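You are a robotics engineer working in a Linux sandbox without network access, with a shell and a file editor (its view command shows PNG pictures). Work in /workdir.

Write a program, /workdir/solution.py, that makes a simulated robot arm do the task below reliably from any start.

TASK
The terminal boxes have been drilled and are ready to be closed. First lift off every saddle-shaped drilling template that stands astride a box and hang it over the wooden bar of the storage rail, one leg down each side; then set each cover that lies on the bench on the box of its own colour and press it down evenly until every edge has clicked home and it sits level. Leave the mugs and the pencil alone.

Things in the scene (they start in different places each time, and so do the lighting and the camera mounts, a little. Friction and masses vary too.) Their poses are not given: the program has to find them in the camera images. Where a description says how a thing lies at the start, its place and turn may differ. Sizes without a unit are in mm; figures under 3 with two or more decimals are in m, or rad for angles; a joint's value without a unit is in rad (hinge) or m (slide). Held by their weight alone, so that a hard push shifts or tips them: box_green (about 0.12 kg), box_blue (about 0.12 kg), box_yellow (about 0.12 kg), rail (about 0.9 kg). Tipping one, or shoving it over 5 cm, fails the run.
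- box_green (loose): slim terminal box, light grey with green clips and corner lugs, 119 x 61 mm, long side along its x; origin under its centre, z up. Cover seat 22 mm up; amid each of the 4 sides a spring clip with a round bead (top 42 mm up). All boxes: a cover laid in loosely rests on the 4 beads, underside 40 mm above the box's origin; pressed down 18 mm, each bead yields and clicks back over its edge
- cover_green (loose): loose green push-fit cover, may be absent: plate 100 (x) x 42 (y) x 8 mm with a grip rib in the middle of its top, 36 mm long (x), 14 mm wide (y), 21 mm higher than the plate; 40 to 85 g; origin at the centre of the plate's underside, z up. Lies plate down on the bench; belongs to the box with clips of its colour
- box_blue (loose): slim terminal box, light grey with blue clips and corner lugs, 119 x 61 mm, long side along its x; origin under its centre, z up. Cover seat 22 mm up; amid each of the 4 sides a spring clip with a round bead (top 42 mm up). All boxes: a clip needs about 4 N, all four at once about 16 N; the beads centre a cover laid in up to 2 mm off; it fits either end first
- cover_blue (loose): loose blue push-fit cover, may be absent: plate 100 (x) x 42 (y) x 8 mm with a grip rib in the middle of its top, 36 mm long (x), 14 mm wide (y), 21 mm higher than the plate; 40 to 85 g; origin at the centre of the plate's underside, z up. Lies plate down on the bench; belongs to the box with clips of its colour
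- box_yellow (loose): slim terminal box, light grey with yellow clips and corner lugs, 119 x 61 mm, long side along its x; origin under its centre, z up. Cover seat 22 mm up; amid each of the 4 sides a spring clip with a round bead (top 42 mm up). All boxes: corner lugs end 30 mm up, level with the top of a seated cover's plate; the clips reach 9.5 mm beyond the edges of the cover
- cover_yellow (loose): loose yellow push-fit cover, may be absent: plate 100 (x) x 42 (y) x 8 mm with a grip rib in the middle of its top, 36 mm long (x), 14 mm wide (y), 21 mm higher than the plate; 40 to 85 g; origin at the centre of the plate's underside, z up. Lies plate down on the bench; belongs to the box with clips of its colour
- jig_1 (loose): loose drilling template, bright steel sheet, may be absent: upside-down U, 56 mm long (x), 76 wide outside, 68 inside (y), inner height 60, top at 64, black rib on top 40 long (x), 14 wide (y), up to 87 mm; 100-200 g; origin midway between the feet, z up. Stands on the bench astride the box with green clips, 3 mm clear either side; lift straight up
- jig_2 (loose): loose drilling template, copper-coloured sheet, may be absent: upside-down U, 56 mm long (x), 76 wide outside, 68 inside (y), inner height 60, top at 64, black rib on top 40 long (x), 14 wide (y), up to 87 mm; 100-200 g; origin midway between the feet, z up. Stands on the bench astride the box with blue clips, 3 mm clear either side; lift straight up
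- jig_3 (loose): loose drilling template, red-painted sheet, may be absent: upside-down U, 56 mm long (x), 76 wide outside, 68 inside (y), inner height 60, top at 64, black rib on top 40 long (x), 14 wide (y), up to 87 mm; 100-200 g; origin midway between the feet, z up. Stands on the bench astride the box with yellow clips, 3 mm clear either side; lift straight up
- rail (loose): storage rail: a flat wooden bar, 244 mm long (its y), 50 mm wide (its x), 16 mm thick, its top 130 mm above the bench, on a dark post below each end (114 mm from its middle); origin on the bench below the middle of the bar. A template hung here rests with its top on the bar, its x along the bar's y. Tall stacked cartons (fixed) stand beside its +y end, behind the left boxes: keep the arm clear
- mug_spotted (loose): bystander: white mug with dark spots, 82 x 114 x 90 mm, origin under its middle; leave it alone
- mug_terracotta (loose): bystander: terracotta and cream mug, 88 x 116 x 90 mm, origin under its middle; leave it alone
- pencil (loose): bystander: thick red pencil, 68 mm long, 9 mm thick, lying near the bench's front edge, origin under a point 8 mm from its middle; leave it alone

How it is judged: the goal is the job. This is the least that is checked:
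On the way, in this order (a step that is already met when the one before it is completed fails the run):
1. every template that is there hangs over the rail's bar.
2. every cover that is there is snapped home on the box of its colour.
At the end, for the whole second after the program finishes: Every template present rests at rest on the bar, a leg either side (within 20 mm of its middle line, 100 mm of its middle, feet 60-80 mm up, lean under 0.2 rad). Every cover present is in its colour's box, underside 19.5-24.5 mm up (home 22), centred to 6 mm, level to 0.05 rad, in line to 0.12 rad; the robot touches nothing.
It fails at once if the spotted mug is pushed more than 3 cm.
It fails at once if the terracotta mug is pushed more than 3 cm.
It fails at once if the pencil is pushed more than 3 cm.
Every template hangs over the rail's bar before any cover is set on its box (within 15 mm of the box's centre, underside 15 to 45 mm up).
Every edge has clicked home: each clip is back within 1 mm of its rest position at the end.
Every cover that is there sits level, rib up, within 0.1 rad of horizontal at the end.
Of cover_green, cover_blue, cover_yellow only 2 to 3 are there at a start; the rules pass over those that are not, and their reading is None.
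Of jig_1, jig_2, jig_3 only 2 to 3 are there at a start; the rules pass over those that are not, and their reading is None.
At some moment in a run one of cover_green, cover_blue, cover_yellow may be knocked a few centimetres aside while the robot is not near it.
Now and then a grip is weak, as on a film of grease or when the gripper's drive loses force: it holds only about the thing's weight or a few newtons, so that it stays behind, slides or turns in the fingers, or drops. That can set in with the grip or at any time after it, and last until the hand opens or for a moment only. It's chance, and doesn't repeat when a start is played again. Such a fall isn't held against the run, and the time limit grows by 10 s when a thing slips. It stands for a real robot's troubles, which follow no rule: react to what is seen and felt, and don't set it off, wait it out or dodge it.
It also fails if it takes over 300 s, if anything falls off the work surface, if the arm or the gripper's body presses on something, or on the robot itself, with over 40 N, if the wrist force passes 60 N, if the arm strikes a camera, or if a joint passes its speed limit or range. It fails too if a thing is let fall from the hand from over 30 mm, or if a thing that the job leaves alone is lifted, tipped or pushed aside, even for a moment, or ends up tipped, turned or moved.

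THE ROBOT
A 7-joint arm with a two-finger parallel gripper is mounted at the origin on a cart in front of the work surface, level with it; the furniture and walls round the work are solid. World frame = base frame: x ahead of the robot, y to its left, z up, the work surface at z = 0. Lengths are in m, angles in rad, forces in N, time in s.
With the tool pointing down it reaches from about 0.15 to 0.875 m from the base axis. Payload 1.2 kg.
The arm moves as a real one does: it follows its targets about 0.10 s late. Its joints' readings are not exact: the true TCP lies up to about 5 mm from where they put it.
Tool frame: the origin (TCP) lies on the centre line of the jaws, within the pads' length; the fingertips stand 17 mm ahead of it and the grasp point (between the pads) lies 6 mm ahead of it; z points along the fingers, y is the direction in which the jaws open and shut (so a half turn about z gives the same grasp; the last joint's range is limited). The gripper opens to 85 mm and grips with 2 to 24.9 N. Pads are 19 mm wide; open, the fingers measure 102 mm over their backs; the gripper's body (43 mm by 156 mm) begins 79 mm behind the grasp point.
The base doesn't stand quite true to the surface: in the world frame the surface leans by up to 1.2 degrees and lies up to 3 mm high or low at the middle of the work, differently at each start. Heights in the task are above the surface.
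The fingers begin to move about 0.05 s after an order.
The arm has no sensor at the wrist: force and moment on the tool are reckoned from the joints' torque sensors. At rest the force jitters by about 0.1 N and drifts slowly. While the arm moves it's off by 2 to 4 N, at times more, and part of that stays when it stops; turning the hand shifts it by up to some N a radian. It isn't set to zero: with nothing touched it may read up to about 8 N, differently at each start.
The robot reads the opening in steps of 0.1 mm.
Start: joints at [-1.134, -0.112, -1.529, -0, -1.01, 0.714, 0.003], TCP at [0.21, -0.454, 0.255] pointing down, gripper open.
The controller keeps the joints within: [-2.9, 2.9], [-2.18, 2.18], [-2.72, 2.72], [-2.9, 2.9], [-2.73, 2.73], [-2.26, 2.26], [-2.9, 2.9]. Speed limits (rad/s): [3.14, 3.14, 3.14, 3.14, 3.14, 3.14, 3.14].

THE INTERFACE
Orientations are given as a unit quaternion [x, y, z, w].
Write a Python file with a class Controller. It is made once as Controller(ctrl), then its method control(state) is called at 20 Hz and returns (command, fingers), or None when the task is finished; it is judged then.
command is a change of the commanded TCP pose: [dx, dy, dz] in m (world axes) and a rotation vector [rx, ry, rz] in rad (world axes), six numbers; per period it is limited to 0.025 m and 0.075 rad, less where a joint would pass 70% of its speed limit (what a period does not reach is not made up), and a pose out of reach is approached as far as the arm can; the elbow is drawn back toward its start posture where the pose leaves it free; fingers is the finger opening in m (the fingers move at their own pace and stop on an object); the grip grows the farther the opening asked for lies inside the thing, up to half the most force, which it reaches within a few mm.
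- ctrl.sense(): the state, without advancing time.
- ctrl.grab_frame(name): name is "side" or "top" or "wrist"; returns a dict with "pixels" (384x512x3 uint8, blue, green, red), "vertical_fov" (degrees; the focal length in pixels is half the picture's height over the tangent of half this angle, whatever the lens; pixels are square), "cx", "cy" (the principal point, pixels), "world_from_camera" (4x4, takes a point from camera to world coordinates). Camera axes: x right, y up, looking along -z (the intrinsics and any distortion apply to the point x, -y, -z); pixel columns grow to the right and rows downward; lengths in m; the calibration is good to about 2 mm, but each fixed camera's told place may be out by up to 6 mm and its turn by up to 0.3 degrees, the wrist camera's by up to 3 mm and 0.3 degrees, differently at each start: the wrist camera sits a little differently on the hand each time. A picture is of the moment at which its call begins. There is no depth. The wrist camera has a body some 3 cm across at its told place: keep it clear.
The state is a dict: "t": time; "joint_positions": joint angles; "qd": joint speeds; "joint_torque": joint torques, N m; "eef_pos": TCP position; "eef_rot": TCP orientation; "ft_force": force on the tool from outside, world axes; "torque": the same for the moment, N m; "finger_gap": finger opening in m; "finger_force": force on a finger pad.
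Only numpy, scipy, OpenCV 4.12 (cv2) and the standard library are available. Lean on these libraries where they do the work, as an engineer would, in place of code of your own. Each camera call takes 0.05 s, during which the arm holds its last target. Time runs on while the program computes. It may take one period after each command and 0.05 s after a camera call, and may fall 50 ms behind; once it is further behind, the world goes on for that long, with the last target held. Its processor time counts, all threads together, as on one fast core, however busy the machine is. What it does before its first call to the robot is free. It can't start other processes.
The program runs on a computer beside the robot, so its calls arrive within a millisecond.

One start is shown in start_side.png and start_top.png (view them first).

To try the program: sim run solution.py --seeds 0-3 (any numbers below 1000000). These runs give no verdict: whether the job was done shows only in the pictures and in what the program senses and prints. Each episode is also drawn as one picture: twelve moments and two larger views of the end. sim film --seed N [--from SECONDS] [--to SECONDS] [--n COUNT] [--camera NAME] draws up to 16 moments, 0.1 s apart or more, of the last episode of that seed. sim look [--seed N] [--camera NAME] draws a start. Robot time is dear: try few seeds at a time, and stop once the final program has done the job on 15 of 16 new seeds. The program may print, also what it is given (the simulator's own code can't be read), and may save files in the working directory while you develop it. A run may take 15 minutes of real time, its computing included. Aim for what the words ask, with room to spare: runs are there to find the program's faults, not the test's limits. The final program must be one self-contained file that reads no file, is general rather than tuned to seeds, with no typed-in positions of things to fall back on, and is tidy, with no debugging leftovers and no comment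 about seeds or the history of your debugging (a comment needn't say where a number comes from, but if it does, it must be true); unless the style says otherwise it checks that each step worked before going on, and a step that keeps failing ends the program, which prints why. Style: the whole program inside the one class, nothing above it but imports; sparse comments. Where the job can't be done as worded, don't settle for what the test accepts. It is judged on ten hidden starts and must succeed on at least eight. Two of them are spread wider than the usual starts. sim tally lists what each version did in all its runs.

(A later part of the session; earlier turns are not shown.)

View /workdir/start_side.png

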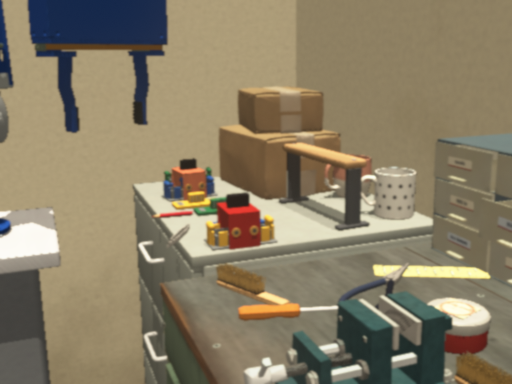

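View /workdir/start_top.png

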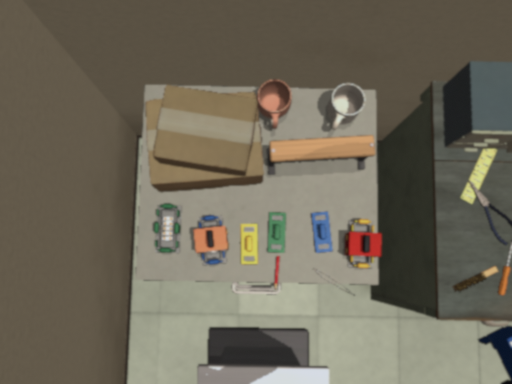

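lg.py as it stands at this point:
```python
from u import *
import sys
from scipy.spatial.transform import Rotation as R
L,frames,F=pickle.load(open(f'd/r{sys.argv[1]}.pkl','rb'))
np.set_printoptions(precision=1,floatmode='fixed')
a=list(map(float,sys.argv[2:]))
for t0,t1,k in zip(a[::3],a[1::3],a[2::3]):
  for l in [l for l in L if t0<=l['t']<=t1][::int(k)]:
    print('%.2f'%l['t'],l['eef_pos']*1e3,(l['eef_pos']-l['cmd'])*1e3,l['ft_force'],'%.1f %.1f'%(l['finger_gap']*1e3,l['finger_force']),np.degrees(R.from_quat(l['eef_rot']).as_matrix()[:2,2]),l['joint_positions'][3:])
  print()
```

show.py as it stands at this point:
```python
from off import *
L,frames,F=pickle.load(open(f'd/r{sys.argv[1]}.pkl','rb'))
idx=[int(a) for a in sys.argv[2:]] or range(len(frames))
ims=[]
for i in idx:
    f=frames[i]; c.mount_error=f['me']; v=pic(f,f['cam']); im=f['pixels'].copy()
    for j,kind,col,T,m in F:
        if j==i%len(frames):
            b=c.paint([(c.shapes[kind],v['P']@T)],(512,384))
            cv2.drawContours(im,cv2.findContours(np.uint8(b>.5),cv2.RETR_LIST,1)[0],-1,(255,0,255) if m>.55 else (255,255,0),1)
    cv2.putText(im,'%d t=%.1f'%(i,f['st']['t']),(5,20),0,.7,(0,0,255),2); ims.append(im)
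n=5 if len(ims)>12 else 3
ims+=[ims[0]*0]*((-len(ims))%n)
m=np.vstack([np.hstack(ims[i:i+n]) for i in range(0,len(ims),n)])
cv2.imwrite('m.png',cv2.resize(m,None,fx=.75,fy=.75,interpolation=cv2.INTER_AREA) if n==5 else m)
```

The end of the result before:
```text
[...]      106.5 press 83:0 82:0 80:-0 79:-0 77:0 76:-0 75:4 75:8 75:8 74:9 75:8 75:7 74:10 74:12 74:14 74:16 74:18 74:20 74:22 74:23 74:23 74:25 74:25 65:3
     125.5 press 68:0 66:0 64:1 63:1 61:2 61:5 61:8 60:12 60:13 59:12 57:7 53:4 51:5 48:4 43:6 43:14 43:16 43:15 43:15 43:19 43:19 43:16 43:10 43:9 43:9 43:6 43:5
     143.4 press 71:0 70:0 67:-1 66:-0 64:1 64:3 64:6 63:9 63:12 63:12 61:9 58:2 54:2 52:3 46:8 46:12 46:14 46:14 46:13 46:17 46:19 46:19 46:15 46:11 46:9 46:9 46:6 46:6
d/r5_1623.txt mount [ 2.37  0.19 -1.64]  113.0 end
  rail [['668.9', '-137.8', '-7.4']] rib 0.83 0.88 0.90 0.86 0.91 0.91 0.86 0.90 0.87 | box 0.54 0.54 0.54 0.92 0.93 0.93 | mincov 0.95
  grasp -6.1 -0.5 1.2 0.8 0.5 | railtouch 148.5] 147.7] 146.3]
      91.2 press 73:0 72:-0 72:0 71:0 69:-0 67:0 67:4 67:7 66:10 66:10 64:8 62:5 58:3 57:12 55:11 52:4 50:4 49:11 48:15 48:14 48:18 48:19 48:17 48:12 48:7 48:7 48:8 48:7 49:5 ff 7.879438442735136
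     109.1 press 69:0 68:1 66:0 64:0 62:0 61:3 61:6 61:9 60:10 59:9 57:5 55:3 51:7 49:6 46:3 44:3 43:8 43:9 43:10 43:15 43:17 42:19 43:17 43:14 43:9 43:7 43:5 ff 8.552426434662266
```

```bash
cd /workdir; awk '$1>80 && $1<112' d/r4_1838.txt | cut -c1-130;  python3 lg.py 4_1838 12.2 14.5 4 94.2 99.6 3 103 107.5 4; python3 show.py 4_1838 16 17 18 19 20 21 -2 -1
```

View /workdir/m.png

```text
  82.8 fit 16 cover yellow 6 565.2 -95.0 -6.7 yaw -0.054 tilt 0.045 m 0.97 d [-0.8  1.  -6.7]
  82.8 fit 16 cover yellow 4 565.2 -94.9 -6.5 yaw -0.056 tilt 0.000 m 0.97 d [0.1 0.1 0.2]
  83.7 fit 17 cover yellow 6 565.1 -94.9 -5.9 yaw -0.056 tilt 0.014 m 0.97 d [-0.1  0.   0.6]
  83.7 fit 17 cover yellow 4 565.1 -94.8 -5.7 yaw -0.056 tilt 0.000 m 0.97 d [-0.   0.   0.2]
  86.1 slide -0.037 True [567.  -94.6  23.4]
  86.4 grasp dz 1.7 0.013965
  91.2 fit 18 cover yellow 5 445.9 272.9 65.0 yaw -0.015 tilt 0.023 m 0.98 d [ 1.2  0.6 -0.6]
  91.2 fit 18 cover yellow 4 445.8 272.8 65.2 yaw -0.013 tilt 0.011 m 0.98 d [ 1.2  0.6 -0.4]
  91.2 fit 18 box yellow 3 444.0 277.1 -6.9 yaw -0.007 tilt 0.000 m 0.96 d [0.3 0.3 0. ]
  92.2 fit 19 cover yellow 5 443.5 278.8 47.6 yaw -0.004 tilt 0.001 m 0.98 d [-0.  -0.2 -0.1]
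  92.2 fit 19 cover yellow 4 443.5 278.9 47.8 yaw -0.005 tilt 0.002 m 0.98 d [-0.  -0.1  0.1]
  92.2 fit 19 box yellow 3 443.7 277.0 -6.9 yaw -0.015 tilt 0.000 m 0.96 d [-0.3 -0.1  0. ]
  98.3 press 68:0 67:0 65:-0 63:-0 61:1 60:3 60:6 60:8 60:9 59:12 59:14 58:11 51:-0 50:17 50:17 50:17 50:16 49:20 49:24 49:23 49:2
 101.5 fit 20 box yellow 3 442.3 272.9 -6.9 yaw -0.014 tilt 0.000 m 0.81 d [-1.5 -3.8  0. ]
 101.5 fit 20 cover yellow 4 445.4 272.9 18.5 yaw -0.018 tilt 0.000 m 0.93 d [-0.3 -0.1  3.4]
 101.5 fit 20 box yellow 3 442.2 272.9 -6.9 yaw -0.019 tilt 0.000 m 0.83 d [-0.  -0.1  0. ]
 101.5 fit 20 cover yellow 4 445.4 272.9 18.6 yaw -0.020 tilt 0.000 m 0.93 d [-0. -0.  0.]
 101.5 fit 20 cover yellow 6 445.6 272.9 23.2 yaw -0.018 tilt 0.172 m 0.96 d [0.2 0.  4.6]
 106.5 press 83:0 82:0 80:-0 79:-0 77:0 76:-0 75:4 75:8 75:8 74:9 75:8 75:7 74:10 74:12 74:14 74:16 74:18 74:20 74:22 74:23 74:23 
 109.9 fit 21 box yellow 3 439.5 275.1 -6.9 yaw -0.006 tilt 0.000 m 0.90 d [-2.8  2.2  0. ]
 109.9 fit 21 cover yellow 4 438.8 275.5 15.4 yaw -0.012 tilt 0.000 m 0.97 d [-0.8  0.6 -7.8]
 109.9 fit 21 box yellow 3 439.5 275.2 -6.9 yaw -0.008 tilt 0.000 m 0.94 d [-0.   0.1  0. ]
 109.9 fit 21 cover yellow 4 438.8 275.5 15.3 yaw -0.012 tilt 0.000 m 0.97 d [-0.  0. -0.]
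 109.9 fit 21 cover yellow 6 438.8 275.5 15.3 yaw -0.012 tilt 0.000 m 0.97 d [-0.  0. -0.]
 109.9 fit 21 cover yellow 4 438.8 275.5 15.3 yaw -0.012 tilt 0.000 m 0.97 d [-0. -0. -0.]
12.22 [ 496.7 -216.5  104.0] [-0.4 -3.4  0.9] [ 0.5  0.7 -1.7] 14.0 14.7 [14.6 -1.7] [ 0.1 -0.8  0.3 -0.4]
12.43 [ 496.8 -216.0  112.1] [-0.2 -2.9  1.0] [ 0.9  0.9 -2.1] 14.0 14.7 [14.6 -1.6] [ 0.1 -0.8  0.3 -0.4]
12.62 [ 496.8 -216.1  120.0] [-0.2 -2.9  1.6] [ 0.2  1.2 -3.1] 14.0 14.7 [14.6 -1.6] [ 0.1 -0.8  0.4 -0.4]
12.82 [ 496.9 -216.2  125.5] [-0.1 -2.9  3.4] [ 0.4  0.9 -3.8] 14.0 14.7 [14.6 -1.7] [ 0.1 -0.8  0.4 -0.4]
13.03 [ 496.5 -216.0  128.7] [-0.6 -2.6 -0.8] [ 0.3  1.8 -4.5] 14.0 14.7 [14.5 -1.6] [ 0.1 -0.8  0.4 -0.4]
13.22 [ 497.2 -216.3  143.0] [ 0.2 -3.0 -0.8] [-1.0  1.6 -3.2] 14.0 14.7 [14.6 -1.7] [ 0.1 -0.8  0.4 -0.4]
13.43 [ 496.9 -216.5  149.9] [ 0.1 -4.9  5.2] [-0.9  2.0 -3.8] 14.0 14.7 [14.6 -1.8] [ 0.1 -0.9  0.4 -0.4]
13.62 [ 498.3 -212.8  153.3] [ 2.1 -8.8  8.3] [-1.8  0.3 -2.8] 14.0 14.7 [14.8 -2.6] [ 0.1 -0.9  0.4 -0.3]
13.82 [ 497.7 -201.3  153.7] [  2.5 -10.3   8.4] [-3.0  0.7 -3.3] 14.0 14.7 [14.5 -4.0] [ 0.0 -0.9  0.4 -0.1]
14.03 [ 496.7 -184.6  154.1] [  2.9 -11.0   8.2] [-0.9  1.7 -2.1] 14.0 14.7 [13.8 -6.0] [-0.0 -0.9  0.4  0.1]
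14.22 [ 495.6 -165.1  154.7] [  3.5 -11.8   8.2] [-1.4  2.3 -0.7] 14.0 14.7 [12.5 -8.5] [-0.1 -0.9  0.4  0.4]
14.43 [ 492.6 -143.1  154.3] [  2.3 -11.5   7.1] [-1.6 -0.1 -2.2] 14.0 14.7 [ 10.5 -10.8] [-0.2 -0.9  0.4  0.7]

94.24 [443.0 277.5  68.9] [ 0.4 -3.2  5.3] [-2.8  1.8 -0.2] 14.0 8.2 [23.4 -0.3] [-0.4 -0.8  0.2  0.9]
94.39 [442.9 277.4  68.8] [ 0.4 -3.3  5.2] [-2.8  1.8 -0.1] 14.0 8.2 [23.4 -0.3] [-0.4 -0.8  0.2  0.9]
94.54 [442.9 277.4  68.7] [ 0.6 -3.2  5.4] [-3.0  1.9  0.1] 14.0 8.2 [23.4 -0.3] [-0.4 -0.8  0.2  0.9]
94.69 [442.6 277.5  68.6] [ 0.8 -3.0  5.8] [-2.8  1.7  0.2] 14.0 8.2 [23.4 -0.3] [-0.4 -0.8  0.2  0.9]
94.84 [442.4 277.8  68.5] [ 0.5 -2.8  5.7] [-2.8  1.7  0.0] 14.0 8.2 [23.3 -0.3] [-0.3 -0.8  0.2  0.9]
94.99 [442.2 277.9  68.4] [ 0.4 -2.6  5.7] [-2.7  1.8  0.5] 14.0 8.2 [23.3 -0.3] [-0.3 -0.8  0.2  0.9]
95.14 [442.2 277.8  68.3] [ 0.4 -2.1  6.0] [-2.5  1.8  0.7] 14.0 8.2 [23.3 -0.3] [-0.3 -0.8  0.2  0.9]
95.29 [442.1 277.9  67.9] [ 0.4 -2.0  7.2] [-2.5  1.7  1.1] 14.0 8.2 [23.3 -0.3] [-0.3 -0.8  0.2  0.9]
95.44 [441.4 277.0  64.7] [-0.7 -3.2  6.4] [-2.0  1.9  0.8] 14.0 8.2 [23.2 -0.4] [-0.4 -0.8  0.2  0.9]
95.59 [441.8 277.3  62.2] [-0.5 -3.1  6.2] [-2.2  1.3  1.1] 14.0 8.2 [23.2 -0.4] [-0.4 -0.8  0.2  0.9]
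95.74 [442.4 277.4  60.3] [-0.1 -3.1  6.7] [-3.4  0.5  3.7] 14.0 8.6 [23.3 -0.4] [-0.4 -0.8  0.2  1.0]
95.89 [443.7 277.5  59.8] [ 2.1 -2.6  8.7] [-2.8 -0.8  8.1] 14.0 8.8 [23.5 -0.3] [-0.4 -0.8  0.2  1.0]
96.04 [445.4 277.5  59.6] [ 5.0 -2.1 10.9] [-2.9 -0.6  9.5] 14.0 8.6 [23.8 -0.3] [-0.4 -0.8  0.2  1.0]
96.19 [446.3 277.7  59.2] [ 7.5 -1.4 12.9] [-3.1 -1.4 13.8] 14.0 9.0 [24.1 -0.2] [-0.4 -0.8  0.2  1.0]
96.34 [446.1 278.4  58.0] [ 8.8 -0.2 14.1] [-1.3 -0.9 12.2] 14.0 7.5 [24.3 -0.0] [-0.4 -0.8  0.2  1.0]
96.49 [438.5 277.5  49.8] [-1.0 -2.6  8.3] [-1.5  0.3  8.7] 14.0 12.9 [23.5 -0.2] [-0.4 -0.8  0.2  1.0]
96.64 [440.3 279.0  49.6] [ 0.8 -0.8 10.5] [-6.6 -1.4 17.6] 14.0 13.3 [23.7 -0.3] [-0.4 -0.8  0.2  1.0]
96.79 [441.3 279.6  49.5] [ 2.5  0.7 12.8] [-6.0 -2.2 16.5] 14.0 13.8 [23.8 -0.2] [-0.4 -0.8  0.2  1.0]
96.94 [442.1 280.0  49.4] [ 4.1  2.1 15.1] [-7.1 -2.8 21.2] 14.0 14.6 [24.0 -0.1] [-0.4 -0.8  0.2  1.0]
97.09 [442.7 280.4  49.3] [ 5.7  3.5 17.3] [-8.1 -3.6 24.2] 14.0 15.8 [24.2  0.1] [-0.4 -0.8  0.2  1.0]
97.24 [442.7 280.3  49.2] [ 6.8  4.5 19.7] [-7.7 -3.2 24.1] 14.0 16.8 [24.4  0.3] [-0.4 -0.8  0.2  1.0]
97.39 [442.8 280.3  49.1] [ 7.9  5.5 20.4] [-9.0 -3.6 27.6] 14.0 17.9 [24.6  0.4] [-0.4 -0.8  0.2  1.0]
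97.54 [442.7 280.2  49.2] [ 8.3  6.1 18.8] [-6.0 -2.9 22.6] 14.0 18.2 [24.7  0.6] [-0.4 -0.8  0.2  1.0]
97.69 [442.7 280.2  49.1] [ 7.7  6.1 16.4] [-5.3 -2.6 22.3] 14.0 18.3 [24.7  0.6] [-0.4 -0.8  0.2  1.0]
97.84 [442.7 280.2  49.2] [ 6.8  5.9 14.1] [-4.9 -2.3 21.3] 14.0 18.1 [24.6  0.6] [-0.4 -0.8  0.2  1.0]
97.99 [442.7 280.2  49.3] [ 5.9  5.6 11.8] [-3.4 -1.1 15.8] 14.0 17.8 [24.5  0.7] [-0.4 -0.8  0.2  1.0]
98.14 [442.7 280.1  49.4] [5.0 5.4 9.5] [-2.4 -0.4 11.2] 14.0 17.4 [24.4  0.7] [-0.4 -0.8  0.2  1.0]
98.29 [442.7 280.0  49.6] [4.2 5.1 7.3] [-1.9  1.1  7.9] 14.0 17.0 [24.2  0.8] [-0.4 -0.8  0.2  1.0]
98.44 [442.1 280.1  49.7] [3.3 5.1 6.6] [-0.1  1.1  4.2] 16.5 2.5 [24.1  0.8] [-0.4 -0.8  0.2  1.0]
98.59 [441.4 281.0  49.7] [2.6 6.1 6.6] [0.4 1.6 3.9] 18.9 2.3 [24.1  0.8] [-0.4 -0.8  0.2  1.0]
98.74 [441.4 281.1  49.7] [2.6 6.1 6.4] [0.6 1.7 3.8] 19.0 2.3 [24.1  0.8] [-0.4 -0.8  0.2  1.0]
98.89 [440.4 280.2  49.7] [1.4 5.1 4.7] [0.5 2.7 4.0] 19.0 2.2 [23.9  0.6] [-0.4 -0.8  0.2  1.0]
99.04 [438.7 277.0  49.7] [-1.3  1.1  2.9] [-1.4  2.1  3.4] 19.0 1.8 [23.5  0.1] [-0.4 -0.8  0.2  1.0]
99.19 [437.2 272.0  49.9] [-4.1 -5.1  1.3] [-1.1  2.0  0.9] 19.0 0.5 [23.0 -0.6] [-0.4 -0.8  0.2  1.0]
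99.34 [438.2 270.4  50.9] [-4.5 -8.1  0.4] [-2.0  0.0 -1.0] 19.0 0.0 [22.8 -1.0] [-0.4 -0.8  0.2  1.0]
99.49 [442.4 270.8  54.5] [-0.1 -8.2  0.7] [-2.2  0.4  0.1] 19.0 0.0 [23.0 -0.8] [-0.4 -0.8  0.2  1.0]

103.03 [455.0 274.4  88.5] [ 1.1 -2.7  9.5] [-3.1  1.9  0.4] 0.5 0.0 [23.6 -0.2] [-0.3 -0.8  0.3  0.9]
103.23 [454.5 275.1  85.0] [ 0.7 -2.2  6.4] [-2.7  2.2  1.0] 0.5 0.0 [23.5 -0.3] [-0.3 -0.8  0.2  0.9]
103.43 [453.9 274.6  84.0] [ 0.1 -2.7  5.3] [-2.3  2.4  1.0] 0.5 0.0 [23.4 -0.3] [-0.3 -0.8  0.2  0.9]
103.63 [453.7 274.3  83.5] [-0.1 -2.9  4.9] [-2.3  2.8  0.8] 0.5 0.0 [23.4 -0.3] [-0.3 -0.8  0.2  0.9]
103.83 [453.6 274.2  83.3] [-0.7 -1.9  4.9] [-2.4  3.0  0.7] 0.5 0.0 [23.4 -0.4] [-0.3 -0.8  0.2  0.9]
104.03 [453.8 273.5  83.1] [-0.5 -2.4  4.8] [-2.4  2.8  0.3] 0.5 0.0 [23.4 -0.4] [-0.3 -0.8  0.2  0.9]
104.23 [454.1 273.3  82.8] [-0.3 -2.7  6.1] [-2.4  2.8  0.4] 0.5 0.0 [23.4 -0.4] [-0.3 -0.8  0.2  0.9]
104.43 [453.8 273.2  79.5] [-0.6 -2.9  6.0] [-1.4  2.1 -0.2] 0.5 0.0 [23.3 -0.4] [-0.3 -0.8  0.2  0.9]
104.63 [454.2 273.0  76.4] [-0.3 -3.1  6.1] [-1.4  2.1 -0.1] 0.5 0.0 [23.3 -0.4] [-0.3 -0.8  0.2  0.9]
104.83 [454.4 273.3  74.6] [ 0.3 -2.7  7.5] [-3.0  0.6  6.5] 0.5 3.0 [23.4 -0.5] [-0.3 -0.8  0.2  0.9]
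105.03 [455.0 273.7  74.5] [ 2.6 -2.3  7.4] [-3.8  1.0  9.6] 0.5 4.5 [23.5 -0.4] [-0.3 -0.8  0.2  0.9]
105.23 [454.8 273.7  74.6] [ 4.1 -2.3  7.4] [-1.1  0.9  7.4] 0.5 3.2 [23.7 -0.3] [-0.3 -0.8  0.2  0.9]
105.43 [454.8 273.6  74.3] [ 5.4 -2.1 10.4] [-2.6  0.7 11.6] 0.5 5.6 [23.8 -0.3] [-0.4 -0.8  0.2  0.9]
105.63 [454.7 273.6  74.1] [ 7.6 -1.2 13.4] [-4.6  0.5 15.4] 0.5 7.7 [24.2 -0.2] [-0.4 -0.8  0.2  0.9]
105.83 [454.6 273.7  74.0] [ 9.8 -0.3 16.4] [-4.9 -0.3 19.5] 0.4 9.8 [24.5 -0.1] [-0.4 -0.8  0.2  0.9]
106.03 [454.5 273.8  73.8] [11.9  0.6 19.5] [-4.8 -1.0 23.3] 0.4 11.5 [24.7  0.1] [-0.4 -0.8  0.2  0.9]
106.23 [454.2 273.8  73.8] [14.0  1.6 22.7] [-3.0 -1.8 23.0] 0.4 10.9 [25.1  0.4] [-0.4 -0.8  0.2  0.9]
106.43 [453.6 275.4  71.3] [15.5  4.1 21.8] [ 1.1  1.1 11.6] 0.5 4.2 [25.3  0.8] [-0.4 -0.8  0.2  0.9]
106.63 [445.8 274.7  62.4] [ 3.0  0.6 11.6] [-6.8 -0.1 17.2] 0.5 8.7 [24.3  0.1] [-0.4 -0.8  0.2  0.9]
106.83 [445.9 274.8  62.5] [1.3 0.1 9.3] [-6.4 -1.1 14.4] 0.5 7.4 [24.0 -0.1] [-0.4 -0.8  0.2  0.9]
107.03 [446.0 274.8  62.6] [-0.6 -0.6  7.0] [-5.5 -0.7 11.6] 0.5 6.1 [23.7 -0.2] [-0.4 -0.8  0.2  0.9]
107.23 [446.7 275.2  62.8] [-1.9 -1.0  4.7] [-4.4  0.5  7.9] 0.5 4.1 [23.6 -0.2] [-0.4 -0.8  0.2  0.9]
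107.43 [447.4 275.4  63.0] [-2.9 -1.3  2.5] [-2.2  1.3  3.6] 0.5 2.0 [23.4 -0.3] [-0.4 -0.8  0.2  0.9]
```

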